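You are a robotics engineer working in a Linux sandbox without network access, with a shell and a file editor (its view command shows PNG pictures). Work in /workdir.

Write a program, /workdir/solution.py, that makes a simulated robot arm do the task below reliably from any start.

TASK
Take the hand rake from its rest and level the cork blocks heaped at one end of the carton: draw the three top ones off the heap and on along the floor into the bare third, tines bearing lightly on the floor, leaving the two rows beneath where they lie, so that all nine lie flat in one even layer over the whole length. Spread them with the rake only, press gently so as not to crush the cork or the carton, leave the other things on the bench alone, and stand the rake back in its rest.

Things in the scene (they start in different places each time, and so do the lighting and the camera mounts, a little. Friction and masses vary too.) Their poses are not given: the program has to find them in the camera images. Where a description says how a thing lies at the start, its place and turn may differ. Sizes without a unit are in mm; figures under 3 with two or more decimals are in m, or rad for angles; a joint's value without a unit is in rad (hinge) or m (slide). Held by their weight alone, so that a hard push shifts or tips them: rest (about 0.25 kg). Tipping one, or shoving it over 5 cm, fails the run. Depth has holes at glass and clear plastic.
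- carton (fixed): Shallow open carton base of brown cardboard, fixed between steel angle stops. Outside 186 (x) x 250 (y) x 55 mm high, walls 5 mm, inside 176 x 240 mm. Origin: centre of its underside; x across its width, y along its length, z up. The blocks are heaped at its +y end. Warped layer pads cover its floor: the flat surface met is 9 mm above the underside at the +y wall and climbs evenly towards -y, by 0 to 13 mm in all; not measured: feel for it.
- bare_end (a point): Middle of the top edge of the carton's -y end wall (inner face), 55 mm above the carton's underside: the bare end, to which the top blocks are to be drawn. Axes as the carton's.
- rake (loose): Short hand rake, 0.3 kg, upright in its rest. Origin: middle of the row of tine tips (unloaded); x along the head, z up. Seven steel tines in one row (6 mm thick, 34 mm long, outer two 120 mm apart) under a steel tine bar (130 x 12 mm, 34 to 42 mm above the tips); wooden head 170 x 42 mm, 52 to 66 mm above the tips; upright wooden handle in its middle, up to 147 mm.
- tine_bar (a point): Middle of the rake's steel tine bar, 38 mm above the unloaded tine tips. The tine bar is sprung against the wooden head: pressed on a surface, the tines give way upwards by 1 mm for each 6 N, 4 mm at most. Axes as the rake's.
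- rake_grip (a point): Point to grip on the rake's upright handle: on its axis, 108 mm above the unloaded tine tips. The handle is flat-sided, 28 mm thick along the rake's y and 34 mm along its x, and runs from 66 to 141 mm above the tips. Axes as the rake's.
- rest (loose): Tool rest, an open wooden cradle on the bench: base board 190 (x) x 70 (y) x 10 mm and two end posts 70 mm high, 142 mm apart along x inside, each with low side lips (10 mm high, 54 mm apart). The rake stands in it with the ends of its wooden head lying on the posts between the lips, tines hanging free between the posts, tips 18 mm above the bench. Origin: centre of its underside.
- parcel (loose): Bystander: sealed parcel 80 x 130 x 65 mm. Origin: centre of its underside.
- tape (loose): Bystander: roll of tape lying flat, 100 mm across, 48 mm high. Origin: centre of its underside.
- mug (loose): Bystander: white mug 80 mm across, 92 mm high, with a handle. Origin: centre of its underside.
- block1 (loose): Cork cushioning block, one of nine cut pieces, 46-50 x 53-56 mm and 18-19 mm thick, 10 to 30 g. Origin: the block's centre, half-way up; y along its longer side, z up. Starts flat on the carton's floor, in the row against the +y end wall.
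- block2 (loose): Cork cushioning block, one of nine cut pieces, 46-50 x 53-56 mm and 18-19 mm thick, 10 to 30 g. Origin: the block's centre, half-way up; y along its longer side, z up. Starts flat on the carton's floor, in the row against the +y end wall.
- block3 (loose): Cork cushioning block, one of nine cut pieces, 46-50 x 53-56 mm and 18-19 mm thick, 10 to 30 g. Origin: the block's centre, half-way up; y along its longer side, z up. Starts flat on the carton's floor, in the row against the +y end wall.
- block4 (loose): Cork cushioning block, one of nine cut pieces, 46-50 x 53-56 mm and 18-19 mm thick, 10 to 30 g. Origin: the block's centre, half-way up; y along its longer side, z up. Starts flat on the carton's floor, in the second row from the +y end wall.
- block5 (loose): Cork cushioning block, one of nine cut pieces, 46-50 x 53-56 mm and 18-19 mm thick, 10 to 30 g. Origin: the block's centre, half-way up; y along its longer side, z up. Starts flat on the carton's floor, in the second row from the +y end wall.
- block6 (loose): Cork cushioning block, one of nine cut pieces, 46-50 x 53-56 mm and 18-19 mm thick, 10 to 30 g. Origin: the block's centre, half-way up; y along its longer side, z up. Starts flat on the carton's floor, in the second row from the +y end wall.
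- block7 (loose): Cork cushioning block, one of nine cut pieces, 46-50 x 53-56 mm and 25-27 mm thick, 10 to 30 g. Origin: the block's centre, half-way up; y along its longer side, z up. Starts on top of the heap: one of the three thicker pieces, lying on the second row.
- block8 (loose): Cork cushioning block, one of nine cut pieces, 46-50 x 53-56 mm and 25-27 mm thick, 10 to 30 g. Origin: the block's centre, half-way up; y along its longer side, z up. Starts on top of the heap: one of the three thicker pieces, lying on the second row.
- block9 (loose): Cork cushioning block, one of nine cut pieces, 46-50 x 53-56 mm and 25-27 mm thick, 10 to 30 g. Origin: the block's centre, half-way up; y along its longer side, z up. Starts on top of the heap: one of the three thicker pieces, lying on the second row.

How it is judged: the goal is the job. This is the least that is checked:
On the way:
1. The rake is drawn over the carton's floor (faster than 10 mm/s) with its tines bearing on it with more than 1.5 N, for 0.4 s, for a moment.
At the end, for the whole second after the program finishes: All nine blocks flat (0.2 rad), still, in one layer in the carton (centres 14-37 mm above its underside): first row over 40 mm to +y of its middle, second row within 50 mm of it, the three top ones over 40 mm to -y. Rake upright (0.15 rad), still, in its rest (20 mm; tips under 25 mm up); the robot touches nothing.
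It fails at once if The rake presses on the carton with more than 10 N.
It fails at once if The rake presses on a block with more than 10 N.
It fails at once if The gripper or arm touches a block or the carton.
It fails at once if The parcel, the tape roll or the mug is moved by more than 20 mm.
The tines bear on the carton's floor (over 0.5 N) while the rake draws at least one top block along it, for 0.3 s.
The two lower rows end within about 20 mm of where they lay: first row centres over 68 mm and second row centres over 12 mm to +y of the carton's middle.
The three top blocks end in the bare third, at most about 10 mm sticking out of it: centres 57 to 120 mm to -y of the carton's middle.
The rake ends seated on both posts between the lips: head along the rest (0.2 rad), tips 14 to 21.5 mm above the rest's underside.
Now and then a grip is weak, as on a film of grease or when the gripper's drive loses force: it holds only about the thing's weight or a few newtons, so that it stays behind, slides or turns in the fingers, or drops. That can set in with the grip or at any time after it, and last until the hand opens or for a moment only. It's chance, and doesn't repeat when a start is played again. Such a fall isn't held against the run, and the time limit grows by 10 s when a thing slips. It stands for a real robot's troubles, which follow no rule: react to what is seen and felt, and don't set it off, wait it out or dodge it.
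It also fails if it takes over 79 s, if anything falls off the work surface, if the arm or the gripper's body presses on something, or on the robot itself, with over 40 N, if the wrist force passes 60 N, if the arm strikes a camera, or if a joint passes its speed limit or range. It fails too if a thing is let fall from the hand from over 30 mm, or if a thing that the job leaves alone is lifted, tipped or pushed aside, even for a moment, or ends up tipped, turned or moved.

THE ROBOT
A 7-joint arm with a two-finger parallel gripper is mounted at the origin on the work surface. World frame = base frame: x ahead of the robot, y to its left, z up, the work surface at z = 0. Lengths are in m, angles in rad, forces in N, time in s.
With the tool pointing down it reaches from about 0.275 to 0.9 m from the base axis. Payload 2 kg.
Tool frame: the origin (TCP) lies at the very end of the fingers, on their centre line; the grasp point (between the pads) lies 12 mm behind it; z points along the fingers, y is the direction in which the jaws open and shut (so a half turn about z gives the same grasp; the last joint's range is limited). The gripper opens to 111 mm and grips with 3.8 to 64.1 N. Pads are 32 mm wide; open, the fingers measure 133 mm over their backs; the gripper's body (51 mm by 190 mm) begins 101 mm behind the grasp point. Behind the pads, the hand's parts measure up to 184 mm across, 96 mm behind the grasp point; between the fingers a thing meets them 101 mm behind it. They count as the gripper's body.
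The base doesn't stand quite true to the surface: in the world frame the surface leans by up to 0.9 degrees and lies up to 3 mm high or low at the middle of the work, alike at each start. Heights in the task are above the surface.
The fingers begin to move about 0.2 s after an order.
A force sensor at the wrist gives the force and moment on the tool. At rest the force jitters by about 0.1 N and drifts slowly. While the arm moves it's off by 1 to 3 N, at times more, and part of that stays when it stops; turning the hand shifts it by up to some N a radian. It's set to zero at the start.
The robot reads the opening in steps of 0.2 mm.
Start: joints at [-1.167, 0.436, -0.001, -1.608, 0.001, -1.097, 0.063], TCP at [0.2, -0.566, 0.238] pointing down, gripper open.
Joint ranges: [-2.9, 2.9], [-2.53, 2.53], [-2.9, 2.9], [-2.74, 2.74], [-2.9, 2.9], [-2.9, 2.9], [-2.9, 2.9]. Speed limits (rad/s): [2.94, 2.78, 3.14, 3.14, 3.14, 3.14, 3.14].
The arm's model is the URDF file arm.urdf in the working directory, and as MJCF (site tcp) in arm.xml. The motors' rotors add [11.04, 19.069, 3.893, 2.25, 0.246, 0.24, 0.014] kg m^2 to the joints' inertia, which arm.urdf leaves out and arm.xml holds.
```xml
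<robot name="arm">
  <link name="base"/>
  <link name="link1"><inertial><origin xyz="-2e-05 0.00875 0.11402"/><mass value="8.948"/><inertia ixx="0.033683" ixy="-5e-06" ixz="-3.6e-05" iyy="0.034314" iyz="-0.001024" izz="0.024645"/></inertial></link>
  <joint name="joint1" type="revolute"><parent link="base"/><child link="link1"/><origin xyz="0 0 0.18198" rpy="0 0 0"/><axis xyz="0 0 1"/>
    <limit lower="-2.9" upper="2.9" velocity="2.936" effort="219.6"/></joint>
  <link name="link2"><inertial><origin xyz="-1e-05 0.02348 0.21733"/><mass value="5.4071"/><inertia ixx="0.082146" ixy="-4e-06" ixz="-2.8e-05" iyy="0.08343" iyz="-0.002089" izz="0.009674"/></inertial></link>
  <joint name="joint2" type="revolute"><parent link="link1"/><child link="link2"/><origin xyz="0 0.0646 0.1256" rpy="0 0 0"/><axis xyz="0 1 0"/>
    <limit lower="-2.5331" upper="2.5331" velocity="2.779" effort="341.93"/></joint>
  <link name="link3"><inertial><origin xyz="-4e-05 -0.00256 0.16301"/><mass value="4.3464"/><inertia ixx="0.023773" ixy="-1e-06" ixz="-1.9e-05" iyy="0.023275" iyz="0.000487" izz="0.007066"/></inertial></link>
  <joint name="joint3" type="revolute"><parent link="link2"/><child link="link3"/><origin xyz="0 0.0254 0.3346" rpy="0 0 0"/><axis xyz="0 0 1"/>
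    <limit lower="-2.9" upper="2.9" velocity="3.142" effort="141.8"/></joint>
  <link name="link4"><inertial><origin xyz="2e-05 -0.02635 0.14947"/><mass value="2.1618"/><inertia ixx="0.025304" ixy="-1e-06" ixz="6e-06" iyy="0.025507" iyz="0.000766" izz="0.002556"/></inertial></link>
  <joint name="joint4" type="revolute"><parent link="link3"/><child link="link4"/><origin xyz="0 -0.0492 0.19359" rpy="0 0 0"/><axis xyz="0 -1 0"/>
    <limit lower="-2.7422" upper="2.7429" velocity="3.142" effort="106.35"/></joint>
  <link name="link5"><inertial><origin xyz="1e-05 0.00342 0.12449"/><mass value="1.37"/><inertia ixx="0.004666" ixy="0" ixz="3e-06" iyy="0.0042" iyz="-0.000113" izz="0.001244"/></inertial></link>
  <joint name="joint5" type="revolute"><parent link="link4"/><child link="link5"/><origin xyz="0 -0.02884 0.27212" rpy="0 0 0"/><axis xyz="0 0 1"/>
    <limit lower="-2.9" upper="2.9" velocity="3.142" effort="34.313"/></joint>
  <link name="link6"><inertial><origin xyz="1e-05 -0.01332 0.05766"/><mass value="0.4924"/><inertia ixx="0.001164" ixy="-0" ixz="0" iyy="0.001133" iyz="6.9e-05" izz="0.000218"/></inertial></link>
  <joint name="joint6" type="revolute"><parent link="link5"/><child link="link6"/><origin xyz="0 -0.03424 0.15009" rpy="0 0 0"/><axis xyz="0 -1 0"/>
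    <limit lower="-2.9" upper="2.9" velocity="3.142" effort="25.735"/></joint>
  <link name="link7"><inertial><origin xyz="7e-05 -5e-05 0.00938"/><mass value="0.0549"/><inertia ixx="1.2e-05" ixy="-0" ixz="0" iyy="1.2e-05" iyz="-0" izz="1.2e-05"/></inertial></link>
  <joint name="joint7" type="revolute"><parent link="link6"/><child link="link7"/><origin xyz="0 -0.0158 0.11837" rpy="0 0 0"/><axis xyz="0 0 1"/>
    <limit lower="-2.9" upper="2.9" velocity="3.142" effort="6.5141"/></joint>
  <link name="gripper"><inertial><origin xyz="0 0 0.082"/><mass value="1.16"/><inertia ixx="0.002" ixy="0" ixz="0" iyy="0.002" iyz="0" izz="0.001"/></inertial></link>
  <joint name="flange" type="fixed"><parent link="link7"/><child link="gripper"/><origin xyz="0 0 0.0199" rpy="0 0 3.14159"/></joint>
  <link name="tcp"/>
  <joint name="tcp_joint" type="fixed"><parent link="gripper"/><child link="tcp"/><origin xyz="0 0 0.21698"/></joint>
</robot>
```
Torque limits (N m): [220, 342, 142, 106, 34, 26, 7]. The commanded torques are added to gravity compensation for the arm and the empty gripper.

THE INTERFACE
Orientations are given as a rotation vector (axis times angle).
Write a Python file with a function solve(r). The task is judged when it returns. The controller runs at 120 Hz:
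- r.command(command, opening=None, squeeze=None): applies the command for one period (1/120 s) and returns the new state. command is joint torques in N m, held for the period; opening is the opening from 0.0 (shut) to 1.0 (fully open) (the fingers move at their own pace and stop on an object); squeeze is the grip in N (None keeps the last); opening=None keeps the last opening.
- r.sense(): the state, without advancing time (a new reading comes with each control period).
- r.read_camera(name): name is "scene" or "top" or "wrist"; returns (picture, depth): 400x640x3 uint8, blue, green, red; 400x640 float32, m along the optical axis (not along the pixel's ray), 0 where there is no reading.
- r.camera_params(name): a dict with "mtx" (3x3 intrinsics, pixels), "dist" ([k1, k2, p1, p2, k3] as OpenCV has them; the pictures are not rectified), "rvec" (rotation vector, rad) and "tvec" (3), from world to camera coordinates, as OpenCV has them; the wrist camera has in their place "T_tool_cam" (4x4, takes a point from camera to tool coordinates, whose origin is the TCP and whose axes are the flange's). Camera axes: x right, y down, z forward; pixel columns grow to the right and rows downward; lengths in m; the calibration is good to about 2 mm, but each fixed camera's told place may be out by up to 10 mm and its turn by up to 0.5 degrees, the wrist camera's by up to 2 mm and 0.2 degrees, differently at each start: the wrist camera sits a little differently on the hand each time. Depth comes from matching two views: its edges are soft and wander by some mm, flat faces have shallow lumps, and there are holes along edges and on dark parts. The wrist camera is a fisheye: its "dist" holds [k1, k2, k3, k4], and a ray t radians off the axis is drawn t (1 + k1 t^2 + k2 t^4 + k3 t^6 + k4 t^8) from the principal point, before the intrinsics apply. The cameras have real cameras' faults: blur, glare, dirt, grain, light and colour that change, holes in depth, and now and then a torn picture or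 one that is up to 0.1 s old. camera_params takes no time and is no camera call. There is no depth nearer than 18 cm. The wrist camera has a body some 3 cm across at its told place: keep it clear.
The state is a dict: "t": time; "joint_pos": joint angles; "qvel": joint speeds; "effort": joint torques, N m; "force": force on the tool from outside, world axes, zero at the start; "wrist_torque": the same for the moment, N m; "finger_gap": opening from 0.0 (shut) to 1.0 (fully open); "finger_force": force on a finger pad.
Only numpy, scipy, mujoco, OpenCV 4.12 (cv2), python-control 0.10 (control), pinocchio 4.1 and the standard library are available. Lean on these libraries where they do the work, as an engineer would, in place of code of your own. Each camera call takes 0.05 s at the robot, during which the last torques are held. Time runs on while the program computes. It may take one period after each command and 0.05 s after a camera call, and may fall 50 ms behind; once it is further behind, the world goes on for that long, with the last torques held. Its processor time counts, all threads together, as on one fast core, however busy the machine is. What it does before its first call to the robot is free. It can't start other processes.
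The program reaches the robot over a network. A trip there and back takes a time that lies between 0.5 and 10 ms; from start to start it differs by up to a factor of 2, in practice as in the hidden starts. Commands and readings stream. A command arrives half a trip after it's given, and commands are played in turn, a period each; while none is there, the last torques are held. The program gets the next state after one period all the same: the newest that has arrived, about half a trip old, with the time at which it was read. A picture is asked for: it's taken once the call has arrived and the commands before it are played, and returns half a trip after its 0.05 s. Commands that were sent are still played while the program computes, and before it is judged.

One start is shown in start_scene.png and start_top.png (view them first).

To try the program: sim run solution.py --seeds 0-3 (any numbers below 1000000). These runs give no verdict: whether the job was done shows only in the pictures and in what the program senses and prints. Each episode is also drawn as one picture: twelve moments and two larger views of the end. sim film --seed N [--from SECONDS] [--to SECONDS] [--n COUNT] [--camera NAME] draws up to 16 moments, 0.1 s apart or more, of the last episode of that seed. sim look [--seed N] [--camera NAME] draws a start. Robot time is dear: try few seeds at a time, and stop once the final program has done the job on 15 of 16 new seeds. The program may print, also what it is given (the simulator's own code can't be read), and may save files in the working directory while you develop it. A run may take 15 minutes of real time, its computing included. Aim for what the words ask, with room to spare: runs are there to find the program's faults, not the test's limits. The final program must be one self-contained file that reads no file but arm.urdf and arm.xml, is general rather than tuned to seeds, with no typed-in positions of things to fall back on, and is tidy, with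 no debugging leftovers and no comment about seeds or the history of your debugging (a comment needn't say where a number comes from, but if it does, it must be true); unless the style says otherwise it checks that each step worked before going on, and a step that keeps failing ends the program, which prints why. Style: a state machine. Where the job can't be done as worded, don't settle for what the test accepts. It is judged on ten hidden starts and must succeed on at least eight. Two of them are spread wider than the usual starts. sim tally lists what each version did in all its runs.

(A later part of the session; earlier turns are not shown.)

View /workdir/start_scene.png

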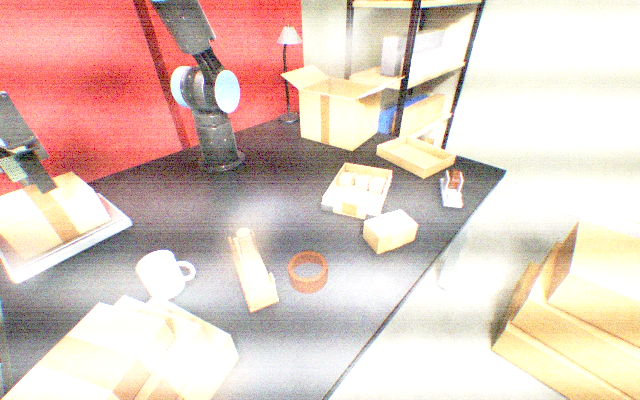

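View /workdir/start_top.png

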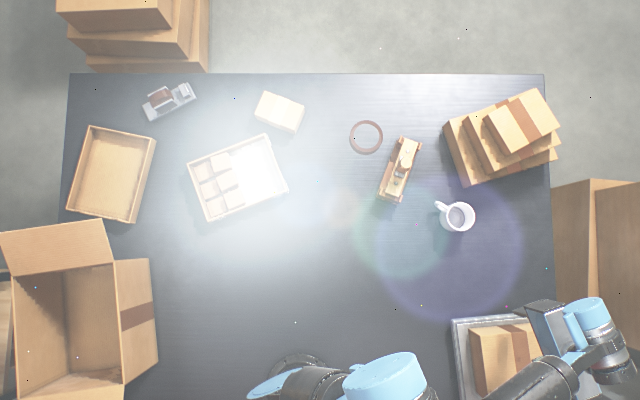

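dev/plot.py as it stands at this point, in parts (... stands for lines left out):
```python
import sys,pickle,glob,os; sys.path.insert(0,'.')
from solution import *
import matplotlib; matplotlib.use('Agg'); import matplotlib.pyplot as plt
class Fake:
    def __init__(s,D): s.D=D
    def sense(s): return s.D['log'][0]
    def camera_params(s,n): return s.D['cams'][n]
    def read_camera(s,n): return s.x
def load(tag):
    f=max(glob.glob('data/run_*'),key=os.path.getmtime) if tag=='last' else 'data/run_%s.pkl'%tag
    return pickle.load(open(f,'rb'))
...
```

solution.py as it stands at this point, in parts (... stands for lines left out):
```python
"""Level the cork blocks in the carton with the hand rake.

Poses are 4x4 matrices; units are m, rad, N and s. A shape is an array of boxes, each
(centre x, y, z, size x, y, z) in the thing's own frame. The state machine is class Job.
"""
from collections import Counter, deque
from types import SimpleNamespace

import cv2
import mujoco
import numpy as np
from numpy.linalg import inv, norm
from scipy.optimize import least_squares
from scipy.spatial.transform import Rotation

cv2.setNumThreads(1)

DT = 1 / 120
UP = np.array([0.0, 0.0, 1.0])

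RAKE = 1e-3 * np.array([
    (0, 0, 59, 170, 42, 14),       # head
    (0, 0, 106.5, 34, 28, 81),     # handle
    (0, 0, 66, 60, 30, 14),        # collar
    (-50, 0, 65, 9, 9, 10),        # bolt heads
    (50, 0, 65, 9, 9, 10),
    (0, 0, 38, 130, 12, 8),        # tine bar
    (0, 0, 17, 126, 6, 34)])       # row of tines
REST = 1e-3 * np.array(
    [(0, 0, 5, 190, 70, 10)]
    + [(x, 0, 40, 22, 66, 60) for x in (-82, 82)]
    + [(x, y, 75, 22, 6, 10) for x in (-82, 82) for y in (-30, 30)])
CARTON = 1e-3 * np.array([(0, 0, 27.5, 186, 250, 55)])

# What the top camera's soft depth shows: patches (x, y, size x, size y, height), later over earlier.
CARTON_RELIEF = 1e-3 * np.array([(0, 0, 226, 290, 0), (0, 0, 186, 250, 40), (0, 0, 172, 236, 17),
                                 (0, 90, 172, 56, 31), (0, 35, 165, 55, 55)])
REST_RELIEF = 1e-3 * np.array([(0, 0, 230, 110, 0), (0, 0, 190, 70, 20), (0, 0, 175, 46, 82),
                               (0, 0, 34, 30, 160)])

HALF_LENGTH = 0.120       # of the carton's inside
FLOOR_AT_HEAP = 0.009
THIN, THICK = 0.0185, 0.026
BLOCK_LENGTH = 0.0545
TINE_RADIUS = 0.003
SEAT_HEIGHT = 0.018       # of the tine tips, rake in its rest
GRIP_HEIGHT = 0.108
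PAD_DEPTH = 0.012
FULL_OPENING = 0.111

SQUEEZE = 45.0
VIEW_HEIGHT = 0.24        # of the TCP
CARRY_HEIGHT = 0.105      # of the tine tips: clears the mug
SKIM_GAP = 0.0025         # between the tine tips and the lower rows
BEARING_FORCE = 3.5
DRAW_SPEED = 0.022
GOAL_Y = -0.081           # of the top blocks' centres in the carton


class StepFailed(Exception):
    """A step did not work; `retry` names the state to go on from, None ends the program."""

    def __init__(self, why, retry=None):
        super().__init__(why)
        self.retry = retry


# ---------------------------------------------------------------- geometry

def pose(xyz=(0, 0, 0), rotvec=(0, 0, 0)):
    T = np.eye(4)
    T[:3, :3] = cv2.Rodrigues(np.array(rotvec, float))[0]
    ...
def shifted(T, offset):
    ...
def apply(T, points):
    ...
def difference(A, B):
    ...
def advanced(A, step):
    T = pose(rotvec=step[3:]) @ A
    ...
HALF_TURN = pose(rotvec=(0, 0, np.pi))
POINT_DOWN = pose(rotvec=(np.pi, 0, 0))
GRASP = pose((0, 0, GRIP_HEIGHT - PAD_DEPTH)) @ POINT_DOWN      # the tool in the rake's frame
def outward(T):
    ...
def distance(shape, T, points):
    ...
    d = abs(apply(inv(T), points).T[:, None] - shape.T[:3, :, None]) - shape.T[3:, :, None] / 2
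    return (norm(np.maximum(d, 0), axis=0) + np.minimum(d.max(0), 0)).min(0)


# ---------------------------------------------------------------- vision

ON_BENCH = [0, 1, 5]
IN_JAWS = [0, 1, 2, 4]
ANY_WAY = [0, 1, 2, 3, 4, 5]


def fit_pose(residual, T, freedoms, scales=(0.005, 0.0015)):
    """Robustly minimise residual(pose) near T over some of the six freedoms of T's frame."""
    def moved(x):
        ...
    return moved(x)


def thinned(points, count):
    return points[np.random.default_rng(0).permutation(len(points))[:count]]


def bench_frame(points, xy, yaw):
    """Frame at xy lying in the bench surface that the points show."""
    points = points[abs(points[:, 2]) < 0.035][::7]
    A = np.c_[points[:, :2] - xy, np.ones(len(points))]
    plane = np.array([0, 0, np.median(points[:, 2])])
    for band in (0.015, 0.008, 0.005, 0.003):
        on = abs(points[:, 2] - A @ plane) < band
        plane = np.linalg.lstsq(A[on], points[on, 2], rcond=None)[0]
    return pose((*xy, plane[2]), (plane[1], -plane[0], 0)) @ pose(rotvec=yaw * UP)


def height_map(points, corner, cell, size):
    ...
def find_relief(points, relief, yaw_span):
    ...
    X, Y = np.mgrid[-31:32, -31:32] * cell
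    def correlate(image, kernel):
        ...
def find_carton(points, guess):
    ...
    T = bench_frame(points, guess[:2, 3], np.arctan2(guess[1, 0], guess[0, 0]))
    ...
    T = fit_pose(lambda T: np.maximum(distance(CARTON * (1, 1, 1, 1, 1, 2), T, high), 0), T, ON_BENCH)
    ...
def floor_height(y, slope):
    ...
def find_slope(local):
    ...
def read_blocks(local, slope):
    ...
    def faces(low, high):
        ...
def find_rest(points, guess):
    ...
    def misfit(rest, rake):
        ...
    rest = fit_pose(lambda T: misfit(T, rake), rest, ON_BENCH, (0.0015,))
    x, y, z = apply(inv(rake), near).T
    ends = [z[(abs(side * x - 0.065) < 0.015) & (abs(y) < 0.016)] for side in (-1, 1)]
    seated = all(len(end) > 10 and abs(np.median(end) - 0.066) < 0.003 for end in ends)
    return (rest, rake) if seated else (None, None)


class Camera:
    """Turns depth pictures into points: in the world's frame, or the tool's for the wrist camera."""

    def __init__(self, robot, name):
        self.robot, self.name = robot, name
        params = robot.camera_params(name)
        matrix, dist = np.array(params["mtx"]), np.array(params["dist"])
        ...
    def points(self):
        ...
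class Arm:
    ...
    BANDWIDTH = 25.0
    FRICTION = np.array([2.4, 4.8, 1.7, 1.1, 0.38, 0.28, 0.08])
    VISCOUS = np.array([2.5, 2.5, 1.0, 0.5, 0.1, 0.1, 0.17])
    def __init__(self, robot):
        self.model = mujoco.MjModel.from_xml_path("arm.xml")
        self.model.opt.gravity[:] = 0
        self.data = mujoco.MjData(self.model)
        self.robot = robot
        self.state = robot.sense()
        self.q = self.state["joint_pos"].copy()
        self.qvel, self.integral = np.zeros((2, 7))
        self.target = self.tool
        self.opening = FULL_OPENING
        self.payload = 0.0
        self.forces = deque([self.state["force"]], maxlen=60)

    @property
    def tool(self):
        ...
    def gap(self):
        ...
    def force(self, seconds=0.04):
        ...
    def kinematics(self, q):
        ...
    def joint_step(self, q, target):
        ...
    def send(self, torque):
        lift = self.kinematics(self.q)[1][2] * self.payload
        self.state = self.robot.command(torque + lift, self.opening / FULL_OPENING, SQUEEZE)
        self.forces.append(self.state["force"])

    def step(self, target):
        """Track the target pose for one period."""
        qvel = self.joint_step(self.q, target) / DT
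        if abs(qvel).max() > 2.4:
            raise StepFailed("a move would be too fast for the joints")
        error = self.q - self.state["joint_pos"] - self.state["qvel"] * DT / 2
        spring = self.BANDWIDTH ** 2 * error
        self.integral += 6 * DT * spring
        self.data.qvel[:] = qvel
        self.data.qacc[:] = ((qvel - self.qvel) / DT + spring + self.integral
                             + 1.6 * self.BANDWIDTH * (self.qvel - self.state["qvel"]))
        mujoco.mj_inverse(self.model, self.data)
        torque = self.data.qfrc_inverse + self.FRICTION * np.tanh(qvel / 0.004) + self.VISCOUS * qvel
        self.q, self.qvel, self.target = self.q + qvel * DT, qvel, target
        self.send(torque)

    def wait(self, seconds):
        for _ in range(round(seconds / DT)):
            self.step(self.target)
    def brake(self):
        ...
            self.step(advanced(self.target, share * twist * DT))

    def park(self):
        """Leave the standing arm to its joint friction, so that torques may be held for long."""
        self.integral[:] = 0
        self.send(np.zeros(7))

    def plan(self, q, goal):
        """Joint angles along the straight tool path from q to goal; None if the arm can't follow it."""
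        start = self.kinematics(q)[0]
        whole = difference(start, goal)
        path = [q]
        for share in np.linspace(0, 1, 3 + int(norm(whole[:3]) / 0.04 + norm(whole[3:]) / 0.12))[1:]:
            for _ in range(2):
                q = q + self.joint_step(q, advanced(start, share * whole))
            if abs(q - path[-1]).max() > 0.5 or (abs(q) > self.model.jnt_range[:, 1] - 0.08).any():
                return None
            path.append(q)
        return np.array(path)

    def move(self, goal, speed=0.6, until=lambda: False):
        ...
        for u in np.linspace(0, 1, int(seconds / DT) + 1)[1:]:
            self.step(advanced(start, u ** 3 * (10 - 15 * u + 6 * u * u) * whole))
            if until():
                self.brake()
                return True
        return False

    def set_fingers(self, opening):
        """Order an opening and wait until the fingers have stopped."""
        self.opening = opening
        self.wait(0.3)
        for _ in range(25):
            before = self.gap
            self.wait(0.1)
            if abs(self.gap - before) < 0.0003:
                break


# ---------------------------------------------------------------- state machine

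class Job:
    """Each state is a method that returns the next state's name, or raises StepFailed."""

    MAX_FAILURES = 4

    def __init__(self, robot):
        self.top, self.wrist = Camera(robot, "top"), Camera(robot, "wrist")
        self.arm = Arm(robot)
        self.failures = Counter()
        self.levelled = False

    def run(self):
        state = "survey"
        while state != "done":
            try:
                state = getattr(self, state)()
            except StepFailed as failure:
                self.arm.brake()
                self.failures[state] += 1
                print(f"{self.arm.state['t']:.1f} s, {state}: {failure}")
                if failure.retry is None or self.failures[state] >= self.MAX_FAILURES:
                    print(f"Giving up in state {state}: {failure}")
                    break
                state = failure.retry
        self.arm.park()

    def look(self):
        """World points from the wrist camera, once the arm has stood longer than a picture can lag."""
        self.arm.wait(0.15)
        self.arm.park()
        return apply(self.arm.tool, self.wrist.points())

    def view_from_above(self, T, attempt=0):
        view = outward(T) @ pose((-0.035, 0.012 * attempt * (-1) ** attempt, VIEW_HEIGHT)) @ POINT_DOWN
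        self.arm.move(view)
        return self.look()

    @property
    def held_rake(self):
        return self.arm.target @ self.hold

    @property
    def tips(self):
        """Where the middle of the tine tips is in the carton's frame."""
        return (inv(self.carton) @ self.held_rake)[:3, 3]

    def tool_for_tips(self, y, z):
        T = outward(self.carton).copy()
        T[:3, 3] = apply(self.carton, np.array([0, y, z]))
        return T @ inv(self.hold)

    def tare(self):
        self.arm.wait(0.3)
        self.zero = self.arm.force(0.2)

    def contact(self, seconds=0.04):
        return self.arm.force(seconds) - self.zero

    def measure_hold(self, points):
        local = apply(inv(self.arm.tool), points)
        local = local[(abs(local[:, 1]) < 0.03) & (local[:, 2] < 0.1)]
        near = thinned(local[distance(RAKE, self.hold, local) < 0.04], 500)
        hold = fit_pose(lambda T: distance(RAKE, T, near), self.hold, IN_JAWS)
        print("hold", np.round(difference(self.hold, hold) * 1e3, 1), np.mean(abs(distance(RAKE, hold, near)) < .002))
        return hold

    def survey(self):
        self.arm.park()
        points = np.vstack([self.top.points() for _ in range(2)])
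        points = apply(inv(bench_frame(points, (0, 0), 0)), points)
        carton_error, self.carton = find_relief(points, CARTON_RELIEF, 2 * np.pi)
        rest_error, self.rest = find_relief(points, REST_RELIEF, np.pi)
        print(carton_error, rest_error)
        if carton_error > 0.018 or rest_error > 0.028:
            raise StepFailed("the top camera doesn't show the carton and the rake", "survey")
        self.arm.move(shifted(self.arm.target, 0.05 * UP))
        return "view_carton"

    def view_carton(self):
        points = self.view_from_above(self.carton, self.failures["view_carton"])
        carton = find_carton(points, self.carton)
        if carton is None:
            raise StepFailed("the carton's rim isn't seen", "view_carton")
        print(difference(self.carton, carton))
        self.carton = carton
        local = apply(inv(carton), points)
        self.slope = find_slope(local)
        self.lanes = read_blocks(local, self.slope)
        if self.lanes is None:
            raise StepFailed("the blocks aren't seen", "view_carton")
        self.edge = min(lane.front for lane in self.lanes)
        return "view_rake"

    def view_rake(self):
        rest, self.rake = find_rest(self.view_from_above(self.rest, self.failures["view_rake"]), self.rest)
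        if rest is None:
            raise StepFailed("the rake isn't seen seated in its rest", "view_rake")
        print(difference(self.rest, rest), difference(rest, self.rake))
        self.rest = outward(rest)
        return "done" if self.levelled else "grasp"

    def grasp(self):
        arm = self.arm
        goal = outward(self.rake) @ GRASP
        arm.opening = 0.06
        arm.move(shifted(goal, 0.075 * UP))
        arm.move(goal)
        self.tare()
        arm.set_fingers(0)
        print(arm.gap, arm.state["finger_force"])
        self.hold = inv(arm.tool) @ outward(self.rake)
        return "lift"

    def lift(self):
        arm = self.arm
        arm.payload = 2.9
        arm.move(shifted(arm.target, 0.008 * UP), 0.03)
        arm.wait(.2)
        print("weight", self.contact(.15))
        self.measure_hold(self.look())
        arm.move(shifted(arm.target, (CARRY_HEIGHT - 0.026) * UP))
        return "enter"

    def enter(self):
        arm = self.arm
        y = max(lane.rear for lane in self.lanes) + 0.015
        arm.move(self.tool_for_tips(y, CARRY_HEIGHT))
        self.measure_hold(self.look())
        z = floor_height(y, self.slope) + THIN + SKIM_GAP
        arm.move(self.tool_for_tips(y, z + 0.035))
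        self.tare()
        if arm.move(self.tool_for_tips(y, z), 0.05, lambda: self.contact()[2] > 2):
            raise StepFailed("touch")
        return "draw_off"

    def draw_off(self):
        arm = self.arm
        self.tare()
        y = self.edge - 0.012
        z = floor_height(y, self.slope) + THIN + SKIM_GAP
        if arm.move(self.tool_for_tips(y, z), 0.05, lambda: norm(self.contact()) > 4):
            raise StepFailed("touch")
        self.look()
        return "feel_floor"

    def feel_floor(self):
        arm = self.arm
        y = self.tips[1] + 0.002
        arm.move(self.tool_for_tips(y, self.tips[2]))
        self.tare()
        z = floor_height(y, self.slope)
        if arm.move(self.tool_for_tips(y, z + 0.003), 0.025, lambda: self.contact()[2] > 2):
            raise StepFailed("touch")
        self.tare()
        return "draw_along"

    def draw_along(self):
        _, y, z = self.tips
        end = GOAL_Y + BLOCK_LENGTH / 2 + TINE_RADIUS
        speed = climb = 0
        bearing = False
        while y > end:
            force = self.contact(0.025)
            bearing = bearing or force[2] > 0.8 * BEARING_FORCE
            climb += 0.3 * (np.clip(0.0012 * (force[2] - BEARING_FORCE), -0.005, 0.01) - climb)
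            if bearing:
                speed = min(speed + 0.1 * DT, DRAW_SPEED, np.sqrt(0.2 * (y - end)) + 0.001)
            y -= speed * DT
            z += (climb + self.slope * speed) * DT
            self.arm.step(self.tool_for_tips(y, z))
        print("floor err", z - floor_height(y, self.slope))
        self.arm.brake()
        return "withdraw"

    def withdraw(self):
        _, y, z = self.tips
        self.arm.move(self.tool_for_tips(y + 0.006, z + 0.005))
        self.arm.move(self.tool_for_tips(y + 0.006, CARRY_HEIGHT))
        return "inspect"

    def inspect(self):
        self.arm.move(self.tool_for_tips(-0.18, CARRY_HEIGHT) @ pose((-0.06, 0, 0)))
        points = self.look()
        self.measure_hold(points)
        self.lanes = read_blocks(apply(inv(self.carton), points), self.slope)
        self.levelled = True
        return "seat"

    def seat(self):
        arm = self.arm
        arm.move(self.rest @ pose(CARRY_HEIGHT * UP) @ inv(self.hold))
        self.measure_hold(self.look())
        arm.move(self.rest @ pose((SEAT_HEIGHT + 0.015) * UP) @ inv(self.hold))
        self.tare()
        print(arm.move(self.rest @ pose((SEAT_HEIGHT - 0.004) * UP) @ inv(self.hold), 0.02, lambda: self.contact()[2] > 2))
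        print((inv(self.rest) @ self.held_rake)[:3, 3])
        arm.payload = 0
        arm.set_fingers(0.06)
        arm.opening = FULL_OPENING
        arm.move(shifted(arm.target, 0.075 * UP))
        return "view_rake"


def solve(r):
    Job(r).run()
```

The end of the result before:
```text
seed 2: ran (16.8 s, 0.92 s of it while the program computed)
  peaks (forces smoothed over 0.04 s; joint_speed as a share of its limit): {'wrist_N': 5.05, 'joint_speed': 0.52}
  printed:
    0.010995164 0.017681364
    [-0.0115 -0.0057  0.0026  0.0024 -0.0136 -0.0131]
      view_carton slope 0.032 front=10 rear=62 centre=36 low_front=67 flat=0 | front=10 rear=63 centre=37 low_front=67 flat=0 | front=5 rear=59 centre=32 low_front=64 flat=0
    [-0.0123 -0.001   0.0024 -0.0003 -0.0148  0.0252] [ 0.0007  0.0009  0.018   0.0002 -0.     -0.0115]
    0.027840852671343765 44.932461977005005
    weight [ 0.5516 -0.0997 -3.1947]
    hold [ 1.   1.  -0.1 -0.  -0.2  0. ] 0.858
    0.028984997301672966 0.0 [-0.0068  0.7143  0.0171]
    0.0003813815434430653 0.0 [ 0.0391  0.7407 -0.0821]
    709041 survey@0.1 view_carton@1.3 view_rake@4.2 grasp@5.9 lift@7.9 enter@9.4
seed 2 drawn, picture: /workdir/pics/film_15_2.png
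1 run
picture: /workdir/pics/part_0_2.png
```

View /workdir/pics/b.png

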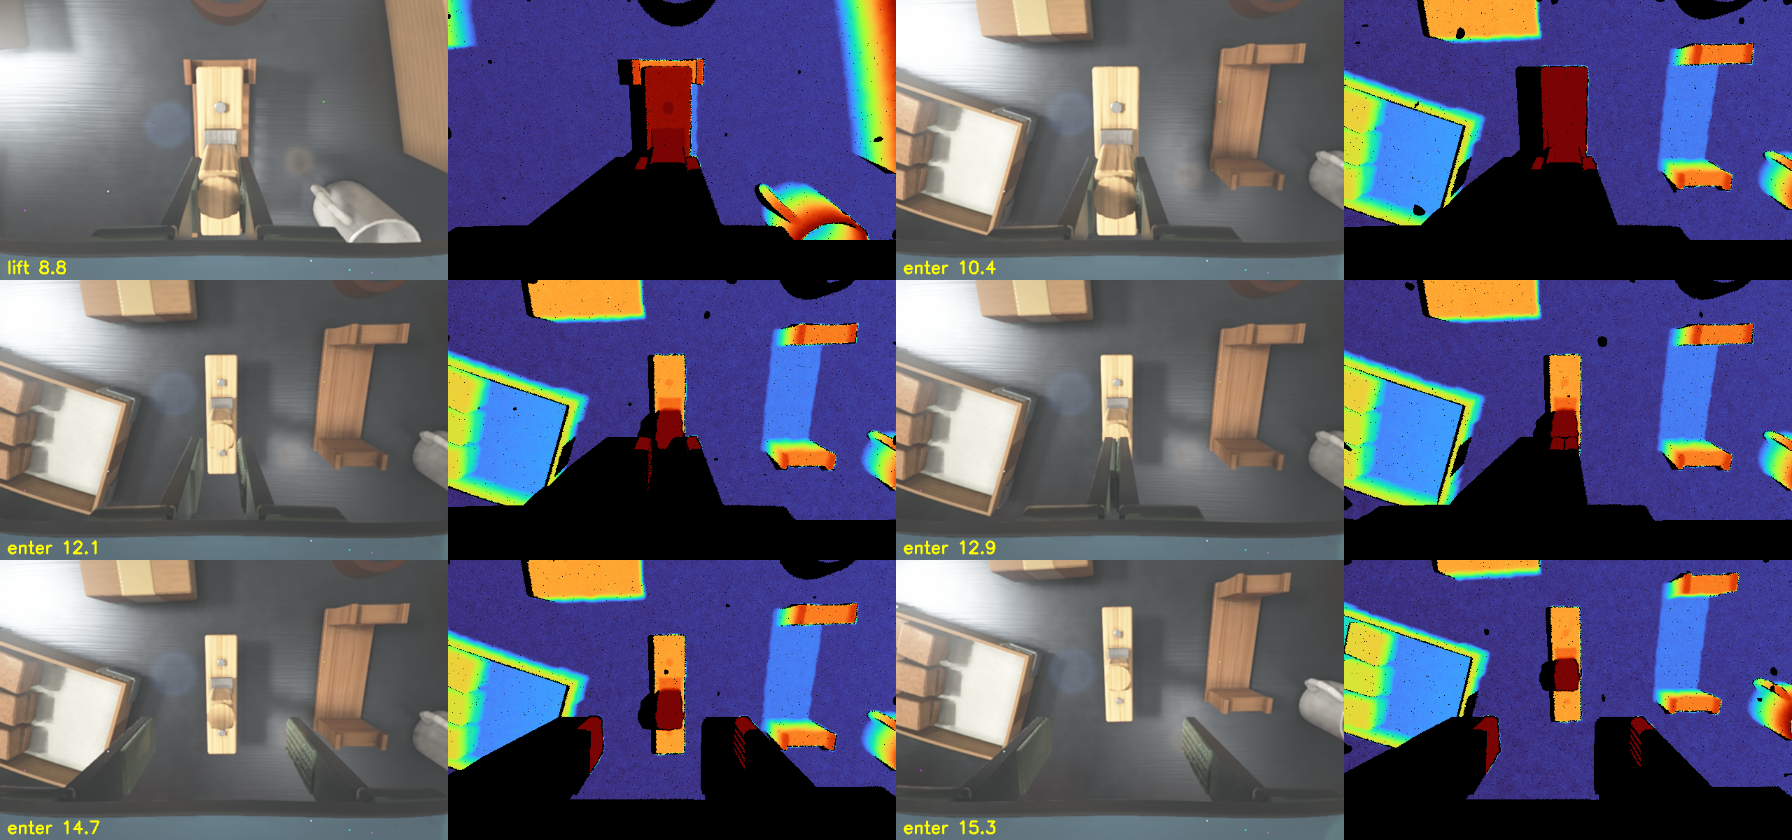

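```bash
cd /workdir; cp solution.py dev/v1.py; python3 - <<'E'
s=open('solution.py').read()
def rep(a,b):
    global s
    assert s.count(a)==1,a
    s=s.replace(a,b)
rep("from types import","from itertools import product\nfrom types import")
rep("from scipy.optimize import least_squares\n","from scipy.optimize import least_squares\nfrom scipy.spatial import KDTree\n")
rep("""CARTON = 1e-3 * np.array([(0, 0, 27.5, 186, 250, 55)])
""","""CARTON = 1e-3 * np.array([(0, 0, 27.5, 186, 250, 55)])
HAND = 1e-3 * np.array([
    (0, 0, -25, 32, 84, 50),       # what the pads sweep, closing from APPROACH_OPENING
    (0, 0, -80, 36, 130, 60),      # finger roots
    (0, 0, -162, 51, 190, 110),    # body
    (60, 0, -198, 80, 45, 45),     # camera
    (0, 0, -310, 110, 110, 186)])  # wrist
""")
rep("""FULL_OPENING = 0.111

""","""FULL_OPENING = 0.111
RAKE_WEIGHT = 2.9

APPROACH_OPENING = 0.06
""")
rep("CARRY_HEIGHT = 0.105      # of the tine tips: clears the mug\n","CARRY_HEIGHT = 0.115      # of the tine tips: clears the mug\nCARRY_SPEED = 0.45\n")
rep("""GOAL_Y = -0.081           # of the top blocks' centres in the carton
""","""GOAL_Y = -0.081           # of the top blocks' centres in the carton
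GOAL_SLACK = 0.015
""")
rep("""        self.retry = retry

""","""        self.retry = retry


class Slipped(StepFailed):
    def __init__(self, why):
        super().__init__(why, "assess_slip")

""")
rep("IN_JAWS = [0, 1, 2, 4]","IN_JAWS = [0, 2, 4]")
rep('''def bench_frame(''','''def agreement(shape, T, points, scale=0.002):
    """Soft share of the points that lie on the shape."""
    return np.mean(np.exp(-(distance(shape, T, points) / scale) ** 2))


def bench_frame(''')
rep('''class Camera:''','''def find_empty_rest(points, guess):
    """The rest's pose near the guess, which stands unless both posts are seen."""
    x, y, z = apply(inv(guess), points).T
    near = thinned(points[(abs(x) < 0.13) & (abs(y) < 0.08) & (z > 0.006) & (z < 0.083)], 800)
    if len(near) < 300:
        return guess
    rest = fit_pose(lambda T: distance(REST, T, near), guess, ON_BENCH, (0.01, 0.004, 0.0015))
    x, _, z = apply(inv(rest), near[abs(distance(REST, rest, near)) < 0.002]).T
    return rest if all(np.sum((side * x > 0) & (z > 0.066)) > 10 for side in (-1, 1)) else guess


def find_held_rake(local, guess):
    """The rake's pose between the fingers, from points in the tool's frame; None if it isn't there."""
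    y, z = abs(local[:, 1]), local[:, 2]
    fingers = (abs(local[:, 0]) < 0.022) & (y > 0.013) & (z < 0.003)
    half_width = abs(guess[1, :2]) @ RAKE[0, 3:5] / 2
    near = thinned(local[~fingers & (y < half_width) & (z < 0.16)], 3000)
    near = near[distance(RAKE[:2], guess, near) < 0.045][:600]
    if len(near) < 100:
        return None
    if agreement(RAKE, guess, near) < 0.5:
        guess = max((pose(rotvec=(0, turn, 0)) @ guess @ pose(slide * UP) for turn, slide
                     in product(np.linspace(-0.6, 0.6, 13), np.linspace(-0.05, 0.025, 16))),
                    key=lambda T: agreement(RAKE, T, near[:150], 0.004))
    hold = fit_pose(lambda T: distance(RAKE, T @ guess, near), np.eye(4), IN_JAWS, (0.0015,)) @ guess
    return hold if agreement(RAKE, hold, near) > 0.35 else None


def find_loose_rake(points, bench):
    """The rake's pose however it lies, from points on no known thing; None if it isn't among them."""
    if len(points) < 200:
        return None
    cells = ((points[:, :2] - points[:, :2].min(0)) / 0.006).astype(int)
    counts = np.zeros(cells.max(0) + 1)
    np.add.at(counts, tuple(cells.T), 1)
    blobs = cv2.connectedComponents(cv2.dilate((counts > 3).astype(np.uint8), np.ones((5, 5))))[1]
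    labels = blobs[tuple(cells.T)]
    points = thinned(points[labels == np.bincount(labels).argmax()], 700)
    few = points[:150]
    guesses = [pose(points.mean(0), yaw * UP) @ pose(rotvec=(lean, 0, 0)) @ pose(-0.072 * UP)
               for yaw, lean in product(np.radians(range(0, 360, 15)), np.radians((10, 45, 80, 105)))]
    guesses.sort(key=lambda T: -agreement(RAKE, T, few, 0.012))
    fits = [fit_pose(lambda T: distance(RAKE, T, few), T, ANY_WAY, (0.004,)) for T in guesses[:14]]
    ends = np.array([(-0.06, 0, 0), (0.06, 0, 0), (0, 0, 0.147)])
    fits = [T for T in fits if apply(inv(bench) @ T, ends)[:, 2].min() > -0.008]
    if not fits:
        return None
    rake = max(fits, key=lambda T: agreement(RAKE, T, points))
    rake = fit_pose(lambda T: distance(RAKE, T, points), rake, ANY_WAY, (0.0015,))
    return rake if agreement(RAKE, rake, points) > 0.55 else None


def pick_up_grasps(rake):
    """Tool poses on the handle of a rake that lies anyhow, those that need least tilt first."""
    ranked = []
    for quarter, slant, height, lift in product(range(4), np.radians(range(-60, 61, 12)),
                                                (GRIP_HEIGHT, 0.122), (0, 0.005, 0.01)):
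        grasp = (pose(height * UP, quarter * np.pi / 2 * UP) @ POINT_DOWN
                 @ pose(rotvec=(0, slant, 0)) @ pose(PAD_DEPTH * UP))
        tool = shifted(rake @ grasp, lift * UP)
        tilt = np.arccos(np.clip(-tool[2, 2], -1, 1))
        if tilt < 1.0:
            facing = tool[:2, 0] @ tool[:2, 3] / norm(tool[:2, 3])
            ranked.append((tilt ** 2 + slant ** 2 + 10 * lift + 3 * height - 0.1 * facing, tool))
    return [tool for _, tool in sorted(ranked, key=lambda entry: entry[0])]


def hand_clears(tool, points, margin):
    return distance(HAND, tool, points).min() > margin


class Camera:''')
rep("""        self.payload = 0.0
""","""        self.payload = 0.0
        self.grip_width = None        # while set, each step checks that the fingers still hold this width
""")
rep("""        self.q, self.qvel, self.target = self.q + qvel * DT, qvel, target
        self.send(torque)
""","""        self.q, self.qvel, self.target = self.q + qvel * DT, qvel, target
        self.send(torque)
        if self.grip_width and (abs(self.gap - self.grip_width) > 0.003 or max(self.pad_forces) < SQUEEZE / 3):
            self.grip_width = None
            raise Slipped("the fingers have lost their hold")
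""")
rep("""maxlen=60)
""","""maxlen=60)
        self.pad_forces = deque(maxlen=4)
""")
rep("""        self.forces.append(self.state["force"])
""","""        self.forces.append(self.state["force"])
        self.pad_forces.append(self.state["finger_force"])
""")
rep('''    def plan(self, q, goal):''','''    def can_follow(self, poses):
        path = [self.q]
        return all((path := self.plan(path[-1], goal)) is not None for goal in poses)

    def plan(self, q, goal):''')
rep('''    def set_fingers(''','''    def creep(self, goal, speed, until):
        """Like move, but at an even, low speed."""
        start, whole = self.target, difference(self.target, goal)
        length = norm(whole[:3]) + 0.1 * norm(whole[3:])
        done = pace = 0.0
        while done < length:
            pace = min(pace + 0.2 * DT, speed, np.sqrt(0.4 * (length - done)))
            done = min(done + pace * DT, length)
            self.step(advanced(start, done / length * whole))
            if until():
                self.brake()
                return True
        return False

    def set_fingers(''')
s=s[:s.index('class Job:')]+'''class Job:
    """Each state is a method that returns the next state's name, or raises StepFailed.

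    survey > view_carton > view_rake > grasp > lift > enter > draw_off > sink > draw_along
           > withdraw > inspect (> enter again) > carry_back > seat > release > view_rake > done

    After a slip, assess_slip leads to seat, regrip or carry_back, or to search > pick_up > carry_back.
    """

    MAX_FAILURES = 4

    def __init__(self, robot):
        self.top, self.wrist = Camera(robot, "top"), Camera(robot, "wrist")
        self.arm = Arm(robot)
        self.failures = Counter()
        self.carton = self.rest = self.rake = None     # poses in the world
        self.others = None       # points on all other things
        self.slope = None        # of the carton's floor
        self.lanes = None        # how the blocks lie; None while that isn't known
        self.edge = None         # y in the carton at which the lower rows end
        self.hold = None         # the rake in the tool's frame
        self.seen_hold = None    # the same, as the wrist camera saw it when the grip was new
        self.zero = None         # force reading with the rake hanging free
        self.pick = None         # tool pose for picking up a fallen rake

    def run(self):
        state = "survey"
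        while state != "done":
            try:
                state = getattr(self, state)()
            except StepFailed as failure:
                self.halt()
                self.failures[state] += 1
                if failure.retry is None or self.failures[state] >= self.MAX_FAILURES:
                    print(f"Giving up in state {state}: {failure}")
                    return
                print(f"{self.arm.state['t']:.1f} s, {state}: {failure}; going to {failure.retry}")
                state = failure.retry
        print("Done: the blocks lie in one layer and the rake stands in its rest.")

    # -------- helpers

    def halt(self):
        width, self.arm.grip_width = self.arm.grip_width, None
        self.arm.brake()
        self.arm.wait(0.1)
        self.arm.park()
        self.arm.grip_width = width

    def look(self):
        """World points from the wrist camera, once the arm has stood longer than a picture can lag."""
        self.arm.wait(0.15)
        self.arm.park()
        return apply(self.arm.tool, self.wrist.points())

    def view_from_above(self, T, attempt):
        """Look down on T, from a slightly different place at each attempt."""
        place = (-0.035, 0.012 * attempt * (-1) ** attempt, VIEW_HEIGHT + 0.015 * attempt)
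        self.arm.opening = FULL_OPENING
        self.travel(outward(T) @ pose(place) @ POINT_DOWN)
        return self.look()

    def travel(self, goal):
        """Move the empty hand, turning the long way round if the short way leaves a joint's range."""
        if not self.arm.can_follow([goal]):
            x, y, z = self.arm.target[:3, 3]
            self.arm.move(pose((x, y, z), np.arctan2(y, x) * UP) @ POINT_DOWN)
        self.arm.move(goal)

    def rise_to(self, height, speed=CARRY_SPEED, until=lambda: False):
        target = self.arm.target
        return self.arm.move(shifted(target, max(height - target[2, 3], 0) * UP), speed, until)

    def tips_in(self, frame):
        return (inv(frame) @ self.arm.target @ self.hold)[:3, 3]

    def over_floor(self, y, height):
        """Tool pose that has the tines across the carton at y, their tips this high above its floor."""
        T = outward(self.carton).copy()
        T[:3, 3] = apply(self.carton, np.array([0, y, floor_height(y, self.slope) + height]))
        return T @ inv(self.hold)

    def over_carton(self, y):
        return self.over_floor(y, CARRY_HEIGHT - floor_height(y, self.slope))

    def over_rest(self, height):
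        return self.rest @ pose(height * UP) @ inv(self.hold)

    def tare(self):
        self.arm.wait(0.2)
        self.zero = self.arm.force(0.15)

    def contact(self, seconds=0.04):
        return self.arm.force(seconds) - self.zero

    def touching(self):
        return self.contact()[2] > 2

    def measure_hold(self):
        points = self.look()
        return find_held_rake(apply(inv(self.arm.tool), points), self.hold)

    def take_hold(self, rake):
        """Close on the handle of the rake at this pose, and note how it sits in the fingers."""
        arm = self.arm
        self.tare()
        self.zero = self.zero - RAKE_WEIGHT * UP
        arm.set_fingers(0)
        self.hold = inv(arm.tool) @ rake
        self.seen_hold = self.measure_hold()
        if not 0.025 < arm.gap < 0.038 or self.seen_hold is None:
            raise Slipped("the fingers haven't closed on the handle")
        arm.grip_width, arm.payload = arm.gap, RAKE_WEIGHT

    def let_go(self, opening):
        self.arm.grip_width, self.arm.payload = None, 0.0
        self.arm.set_fingers(opening)

    def check_grip(self):
        """Raise Slipped if two pictures running show that the rake has moved in the fingers."""
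        for _ in range(2):
            hold = self.measure_hold()
            if hold is not None:
                moved = difference(np.eye(4), inv(self.seen_hold) @ hold)
                if abs(moved[2]) < 0.0018 and norm(moved[:2]) < 0.004 and norm(moved[3:]) < 0.03:
                    return
        raise Slipped("the rake has moved in the fingers")

    def note_blocks(self, points, retry):
        self.lanes = read_blocks(apply(inv(self.carton), points), self.slope)
        if self.lanes is None:
            raise StepFailed("the blocks aren't all seen", retry)
        if self.edge is None:
            self.edge = min(lane.front for lane in self.lanes)     # the top row hides the second one
        low_front = min(lane.low_front for lane in self.lanes)
        if low_front < self.edge - 0.012:
            print("A block of the lower rows has been pushed out of its place.")
        self.edge = min(self.edge, low_front)

    @property
    def levelled(self):
        return all(lane.flat and lane.centre < GOAL_Y + GOAL_SLACK for lane in self.lanes)

    def unexplained(self, points):
        """The points near the hand that lie on neither the bench nor any thing but the rake."""
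        x, y, z = apply(inv(self.carton), points).T
        above = z - floor_height(y, self.slope)
        on_blocks = (above < THICK + 0.003) | ((abs(above - THIN - THICK) < 0.003) & (abs(y - 0.032) < 0.04))
        on_carton = (abs(x) < 0.11) & (abs(y) < 0.142) & (z < 0.059)
        known = np.where((abs(x) < 0.083) & (abs(y) < 0.115), on_blocks, on_carton | (z < 0.009))
        in_range = (norm(points[:, :2] - self.arm.target[:2, 3], axis=1) < 0.33) & (z < VIEW_HEIGHT - 0.015)
        points = thinned(points[in_range & ~known], 12000)
        points = points[distance(REST, self.rest, points) > 0.004]
        return points[np.isinf(KDTree(self.others).query(points, distance_upper_bound=0.02)[0])]

    # -------- states: the job

    def survey(self):
        self.arm.park()
        points = np.vstack([self.top.points() for _ in range(2)])
        points = apply(inv(bench_frame(points, (0, 0), 0)), points)
        carton_error, self.carton = find_relief(points, CARTON_RELIEF, 2 * np.pi)
        rest_error, self.rest = find_relief(points, REST_RELIEF, np.pi)
        if carton_error > 0.018 or rest_error > 0.028:
            raise StepFailed("the top camera doesn't show the carton and the rake", "survey")
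        tops = thinned(points[(points[:, 2] > 0.025) & (points[:, 2] < 0.3)], 12000)
        feet = tops * (1, 1, 0)
        tops = tops[(distance(CARTON, self.carton, feet) > 0.025) & (distance(REST, self.rest, feet) > 0.025)]
        self.others = np.vstack([tops * (1, 1, share) for share in (1, 0.65, 0.3)])
        self.rise_to(VIEW_HEIGHT + 0.05)
        return "view_carton"

    def view_carton(self):
        points = self.view_from_above(self.carton, self.failures["view_carton"])
        carton = find_carton(points, self.carton)
        if carton is None:
            raise StepFailed("the carton's rim isn't seen", "view_carton")
        self.carton = carton
        self.slope = find_slope(apply(inv(carton), points))
        self.note_blocks(points, "view_carton")
        return "view_rake"

    def view_rake(self):
        attempt = self.failures["view_rake"]
        rest, self.rake = find_rest(self.view_from_above(self.rest, attempt), self.rest)
        if rest is None:
            raise StepFailed("the rake isn't seen seated in its rest", "search" if attempt % 2 else "view_rake")
        self.rest = outward(rest)
        return "done" if self.levelled else "grasp"

    def grasp(self):
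        rake = self.rake if self.rake[:3, 0] @ self.rest[:3, 0] > 0 else self.rake @ HALF_TURN
        self.arm.opening = APPROACH_OPENING
        self.arm.move(shifted(rake @ GRASP, 0.07 * UP))
        self.tare()
        if self.arm.move(rake @ GRASP, 0.12, lambda: self.contact()[2] > 8):
            self.rise_to(VIEW_HEIGHT)
            raise StepFailed("the fingers met something on the way to the handle", "view_rake")
        self.take_hold(rake)
        return "lift"

    def lift(self):
        self.arm.move(shifted(self.arm.target, 0.007 * UP), 0.03)
        self.check_grip()
        self.rise_to(self.over_rest(CARRY_HEIGHT)[2, 3], 0.2)
        self.check_grip()
        return "enter"

    def enter(self):
        """Lower the tines behind the top blocks, to just above the lower rows."""
        y = max(lane.rear for lane in self.lanes) + 0.015
        self.arm.move(self.over_carton(y), CARRY_SPEED)
        self.check_grip()
        self.arm.move(self.over_floor(y, THIN + 0.018), 0.2)
        self.check_grip()
        self.tare()
        self.lanes = None
        if self.arm.creep(self.over_floor(y, THIN + SKIM_GAP), 0.012, self.touching):
            raise StepFailed("the tines met something behind the heap", "withdraw")
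        self.check_grip()
        return "draw_off"

    def draw_off(self):
        """Skim over the lower rows until the top blocks have dropped to the floor beyond them."""
        def blocked():
            steady = self.contact(0.15)
            return norm(self.contact()) > 4 or steady[2] > 1.3 or norm(steady[:2]) > 2.5

        y = min(self.tips_in(self.carton)[1], self.edge - 0.012)
        if self.arm.creep(self.over_floor(y, THIN + SKIM_GAP), 0.03, blocked):
            raise StepFailed("the tines caught on the lower rows", "withdraw")
        self.arm.move(self.over_floor(y + 0.002, THIN + SKIM_GAP))
        self.check_grip()
        return "sink"

    def sink(self):
        self.tare()
        if self.arm.creep(self.over_floor(self.tips_in(self.carton)[1], 0.003), 0.012, self.touching):
            _, y, z = self.tips_in(self.carton)
            if z > floor_height(y, self.slope) + 0.007:
                raise StepFailed("the tines met something above the floor", "withdraw")
        self.check_grip()
        return "draw_along"

    def draw_along(self):
        """Feel for the floor, then draw along it with the tines' force held at BEARING_FORCE."""
        _, y, z = self.tips_in(self.carton)
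        height = z - floor_height(y, self.slope)
        end = GOAL_Y + BLOCK_LENGTH / 2 + TINE_RADIUS
        speed = climb = 0.0
        while y > end:
            force = self.contact(0.025)
            if norm(force) > 8:
                raise StepFailed("the rake met too much resistance", "withdraw")
            if not -0.007 < height < 0.012:
                raise StepFailed("the floor isn't felt where it was seen", "withdraw")
            climb += 0.3 * (np.clip(0.0012 * (force[2] - BEARING_FORCE), -0.005, 0.01) - climb)
            if speed or force[2] > 0.8 * BEARING_FORCE:
                speed = min(speed + 0.1 * DT, DRAW_SPEED, np.sqrt(0.2 * (y - end)) + 0.001)
            y -= speed * DT
            height += climb * DT
            self.arm.step(self.over_floor(y, height))
        self.arm.brake()
        return "withdraw"

    def withdraw(self):
        self.arm.move(shifted(self.arm.target, self.carton[:3, :3] @ (0, 0.003, 0.006)), 0.03)
        self.check_grip()
        self.arm.move(self.over_carton(self.tips_in(self.carton)[1]), 0.2)
        return "inspect"

    def inspect(self):
        """Look at the blocks from beyond the bare end, where the rake hides none of them."""
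        back = 0.06 - 0.012 * self.failures["inspect"]
        self.arm.move(self.over_carton(-0.18) @ pose((-back, 0, 0)), CARRY_SPEED)
        self.note_blocks(self.look(), "carry_back" if self.failures["inspect"] else "inspect")
        self.check_grip()
        if not self.levelled:
            raise StepFailed("the top blocks don't all lie flat in the bare third", "enter")
        return "carry_back"

    def carry_back(self):
        self.arm.move(self.over_rest(CARRY_HEIGHT), CARRY_SPEED)
        self.check_grip()
        self.tare()
        self.arm.move(self.over_rest(0.085), 0.15)
        return "seat"

    def seat(self):
        """Lower the rake, ever more slowly, until the posts take its weight."""
        for height, speed, limit in ((0.04, 0.035, 3), (SEAT_HEIGHT + 0.003, 0.015, 2.5), (0.012, 0.004, 2)):
            if height < self.tips_in(self.rest)[2] and self.arm.creep(
                    self.over_rest(height), speed, lambda: self.contact()[2] > limit):
                break
        if self.tips_in(self.rest)[2] > SEAT_HEIGHT + 0.005:
            self.check_grip()
            raise StepFailed("the rake met the rest above its seat", "view_rest")
        return "release"

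    def release(self):
        self.let_go(APPROACH_OPENING)
        if self.arm.gap < APPROACH_OPENING - 0.005:
            raise StepFailed("the fingers haven't opened", "release")
        self.arm.move(self.arm.target @ pose(-0.06 * UP), 0.2)
        self.rise_to(VIEW_HEIGHT - 0.02)
        return "view_carton" if self.lanes is None else "view_rake"

    # -------- states: recovery

    def view_rest(self):
        """Find the rest anew, holding the rake beside it."""
        self.rise_to(self.over_rest(CARRY_HEIGHT)[2, 3], 0.15)
        across = self.rest[:3, 1] * np.sign(self.rest[:3, 1] @ (self.carton - self.rest)[:3, 3])
        self.arm.move(shifted(self.arm.target, 0.1 * across), CARRY_SPEED)
        self.rest = find_empty_rest(self.look(), self.rest)
        return "carry_back"

    def assess_slip(self):
        """See where the rake is now, and choose where to set it down for a new grip."""
        arm = self.arm
        arm.grip_width = None
        hold = self.measure_hold()
        if hold is None and arm.gap > 0.02:
            hold = self.measure_hold()
        if arm.gap < 0.02:
            return "search"
        if hold is not None:
            self.hold = hold
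        self.seen_hold = self.hold
        x, y, z = self.tips_in(self.rest)
        if abs(x) < 0.03 and abs(y) < 0.02 and z < 0.085:
            return "seat"
        x, y, z = self.tips_in(self.carton)
        upright = (arm.target @ self.hold)[2, 2] > 0.9
        if upright and abs(x) < 0.03 and abs(y) < HALF_LENGTH and z < 0.06:
            return "regrip"
        if self.pick is not None and norm((arm.target - self.pick)[:3, 3]) < 0.015:
            return "search"
        self.rise_to(self.over_rest(CARRY_HEIGHT)[2, 3], 0.1)
        return "carry_back"

    def regrip(self):
        """Stand the rake on its tines in the carton, between loosened fingers, and grip it afresh."""
        arm = self.arm
        _, y, z = self.tips_in(self.carton)
        arm.creep(shifted(arm.target, (floor_height(y, self.slope) - 0.003 - z) * UP), 0.012, self.touching)
        self.lanes = None
        self.let_go(0.042)
        hold = self.measure_hold()
        if hold is None:
            raise StepFailed("the rake isn't between the fingers", "search")
        rake = arm.tool @ hold
        arm.move(rake @ GRASP, 0.08)
        self.take_hold(rake)
        self.hold = self.seen_hold
        return "withdraw"

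    def search(self):
        """Find the fallen rake, and a grasp with which it can be stood in its rest."""
        arm = self.arm
        self.let_go(APPROACH_OPENING)
        self.rise_to(VIEW_HEIGHT)
        attempt = self.failures["search"]
        x, y, _ = arm.target[:3, 3]
        spot = pose((x, y, 0.03 + 0.03 * attempt), np.arctan2(y, x) * UP) @ pose((0.035, 0, 0))
        points = self.view_from_above(spot, attempt)
        self.rest = find_empty_rest(points, self.rest)
        self.rake = find_loose_rake(self.unexplained(points), self.carton)
        if self.rake is None:
            raise StepFailed("the fallen rake isn't seen", "search")
        handle = apply(self.rake, GRIP_HEIGHT * UP)
        if norm((handle - self.carton[:3, 3])[:2]) < 0.25:
            self.lanes = None
        reach = norm(points - handle, axis=1)
        around = np.vstack([thinned(points[reach < 0.08], 2500), thinned(points[reach < 0.35], 2500)])
        around = around[distance(RAKE, self.rake, around) > 0.006]
        beside_rest = self.others[np.argsort(norm(self.others - self.rest[:3, 3] - 0.25 * UP, axis=1))[:3000]]
        for tool in pick_up_grasps(self.rake):
            if not hand_clears(tool, around, 0.003):
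                continue
            raised = shifted(tool, (VIEW_HEIGHT - tool[2, 3]) * UP)
            places = [(rest, rest @ pose(SEAT_HEIGHT * UP) @ inv(self.rake) @ tool)
                      for rest in (self.rest, self.rest @ HALF_TURN)]
            for rest, seated in sorted(places, key=lambda place: norm(difference(tool, place[1])[3:])):
                if hand_clears(seated, beside_rest, 0.015) and arm.can_follow(
                        [*self.approach(tool), tool, raised, shifted(seated, 0.1 * UP), seated]):
                    self.pick, self.rest = tool, rest
                    return "pick_up"
        raise StepFailed("the fallen rake can't be gripped without touching something else", "search")

    @staticmethod
    def approach(tool):
        behind = tool @ pose(-0.06 * UP)
        return shifted(behind, max(VIEW_HEIGHT - behind[2, 3], 0) * UP), behind

    def pick_up(self):
        arm = self.arm
        arm.opening = APPROACH_OPENING
        for waypoint in self.approach(self.pick):
            arm.move(waypoint)
        self.tare()
        if arm.move(self.pick, 0.08, lambda: norm(self.contact()) > 6):
            arm.move(self.approach(self.pick)[1])
            raise StepFailed("the fingers met something on the way to the handle", "search")
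        self.take_hold(self.rake)
        self.hold = self.seen_hold
        if self.rise_to(VIEW_HEIGHT, 0.2, lambda: norm(self.contact()) > 9):
            arm.move(self.pick, 0.08)
            raise StepFailed("the rake is caught on something", "search")
        hold = self.measure_hold()
        if hold is None:
            raise Slipped("the rake hasn't come up with the hand")
        self.hold = self.seen_hold = hold
        return "carry_back"


def solve(r):
    Job(r).run()
'''
open('solution.py','w').write(s)
E
cat > dev/t4.py <<'E'
import sys,time; sys.path.insert(0,'dev')
from plot import *
np.set_printoptions(precision=1,suppress=True,linewidth=200)
for f in sorted(glob.glob('data/run_*')):
    D=pickle.load(open(f,'rb')); F=Fake(D); cam=Camera(F,'wrist'); out=[]; a=Arm(F)
    for n,st,t,T,F.x in D['shots']:
        if n!='wrist': continue
        P=cam.points()
        if st=='view_rake' and not out:
            rake=outward(find_rest(apply(T,P),D['job']['rest'])[1]); hold=inv(a.kinematics([l for l in D['log'] if l['state']=='grasp'][-1]['joint_pos'])[0])@rake
        if st in('lift','enter','draw_off','inspect','seat'):
            t0=time.time(); h=find_held_rake(P,hold); out.append(None if h is None else (difference(np.eye(4),inv(hold)@h)*1e3)[[0,2,4]])
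    print(f,*out,'%.3f'%(time.time()-t0))
E
python3 dev/t4.py
```

```text
data/run_292732.pkl [ 2.  -0.4 -3.4] [ 1.6 -0.3 -1.9] [ 1.4 -0.2  0.8] [ 1.5 -0.2 -0.8] [ 1.7 -0.3 -1.9] 0.022
data/run_480130.pkl [ 0.7 -0.1  3.6] [ 1.4 -0.4 -3. ] [ 1.1 -0.3 -0.6] [ 1.1 -0.3 -0.8] [ 1.1 -0.4 -1.1] 0.020
data/run_494741.pkl [ 0.7  0.4 -0.1] [ 1.2  0.1 -4.6] [ 0.8  0.3 -0.7] [ 0.8  0.3 -0.9] [0.5 0.4 1.3] 0.040
data/run_552975.pkl [ 1.  -0.1  1.2] [ 1.2 -0.1 -0.6] [1.  0.  0.9] [ 1.6 -0.2 -3.9] [0.8 0.1 2.5] 0.025
data/run_569924.pkl [0.  1.  0.4] [ 0.6  0.8 -2.2] [0.2 1.  0.3] [ 0.4  1.  -1.7] [ 0.4  0.8 -1.4] 0.024
data/run_709041.pkl [0.9 0.  0.8] [0.6 0.2 2.9] [ 62.3  -9.5 -18. ] [ -4.5 -10.6   3.5] [  0.4 -10.6  -7.8] None 0.002
data/run_768810.pkl [ 1.1  0.  -0.2] [ 1.2  0.1 -1.8] [ 1.1  0.1 -2.2] [ 1.   0.1 -1.9] [ 1.3 -0.  -3. ] 0.021
```

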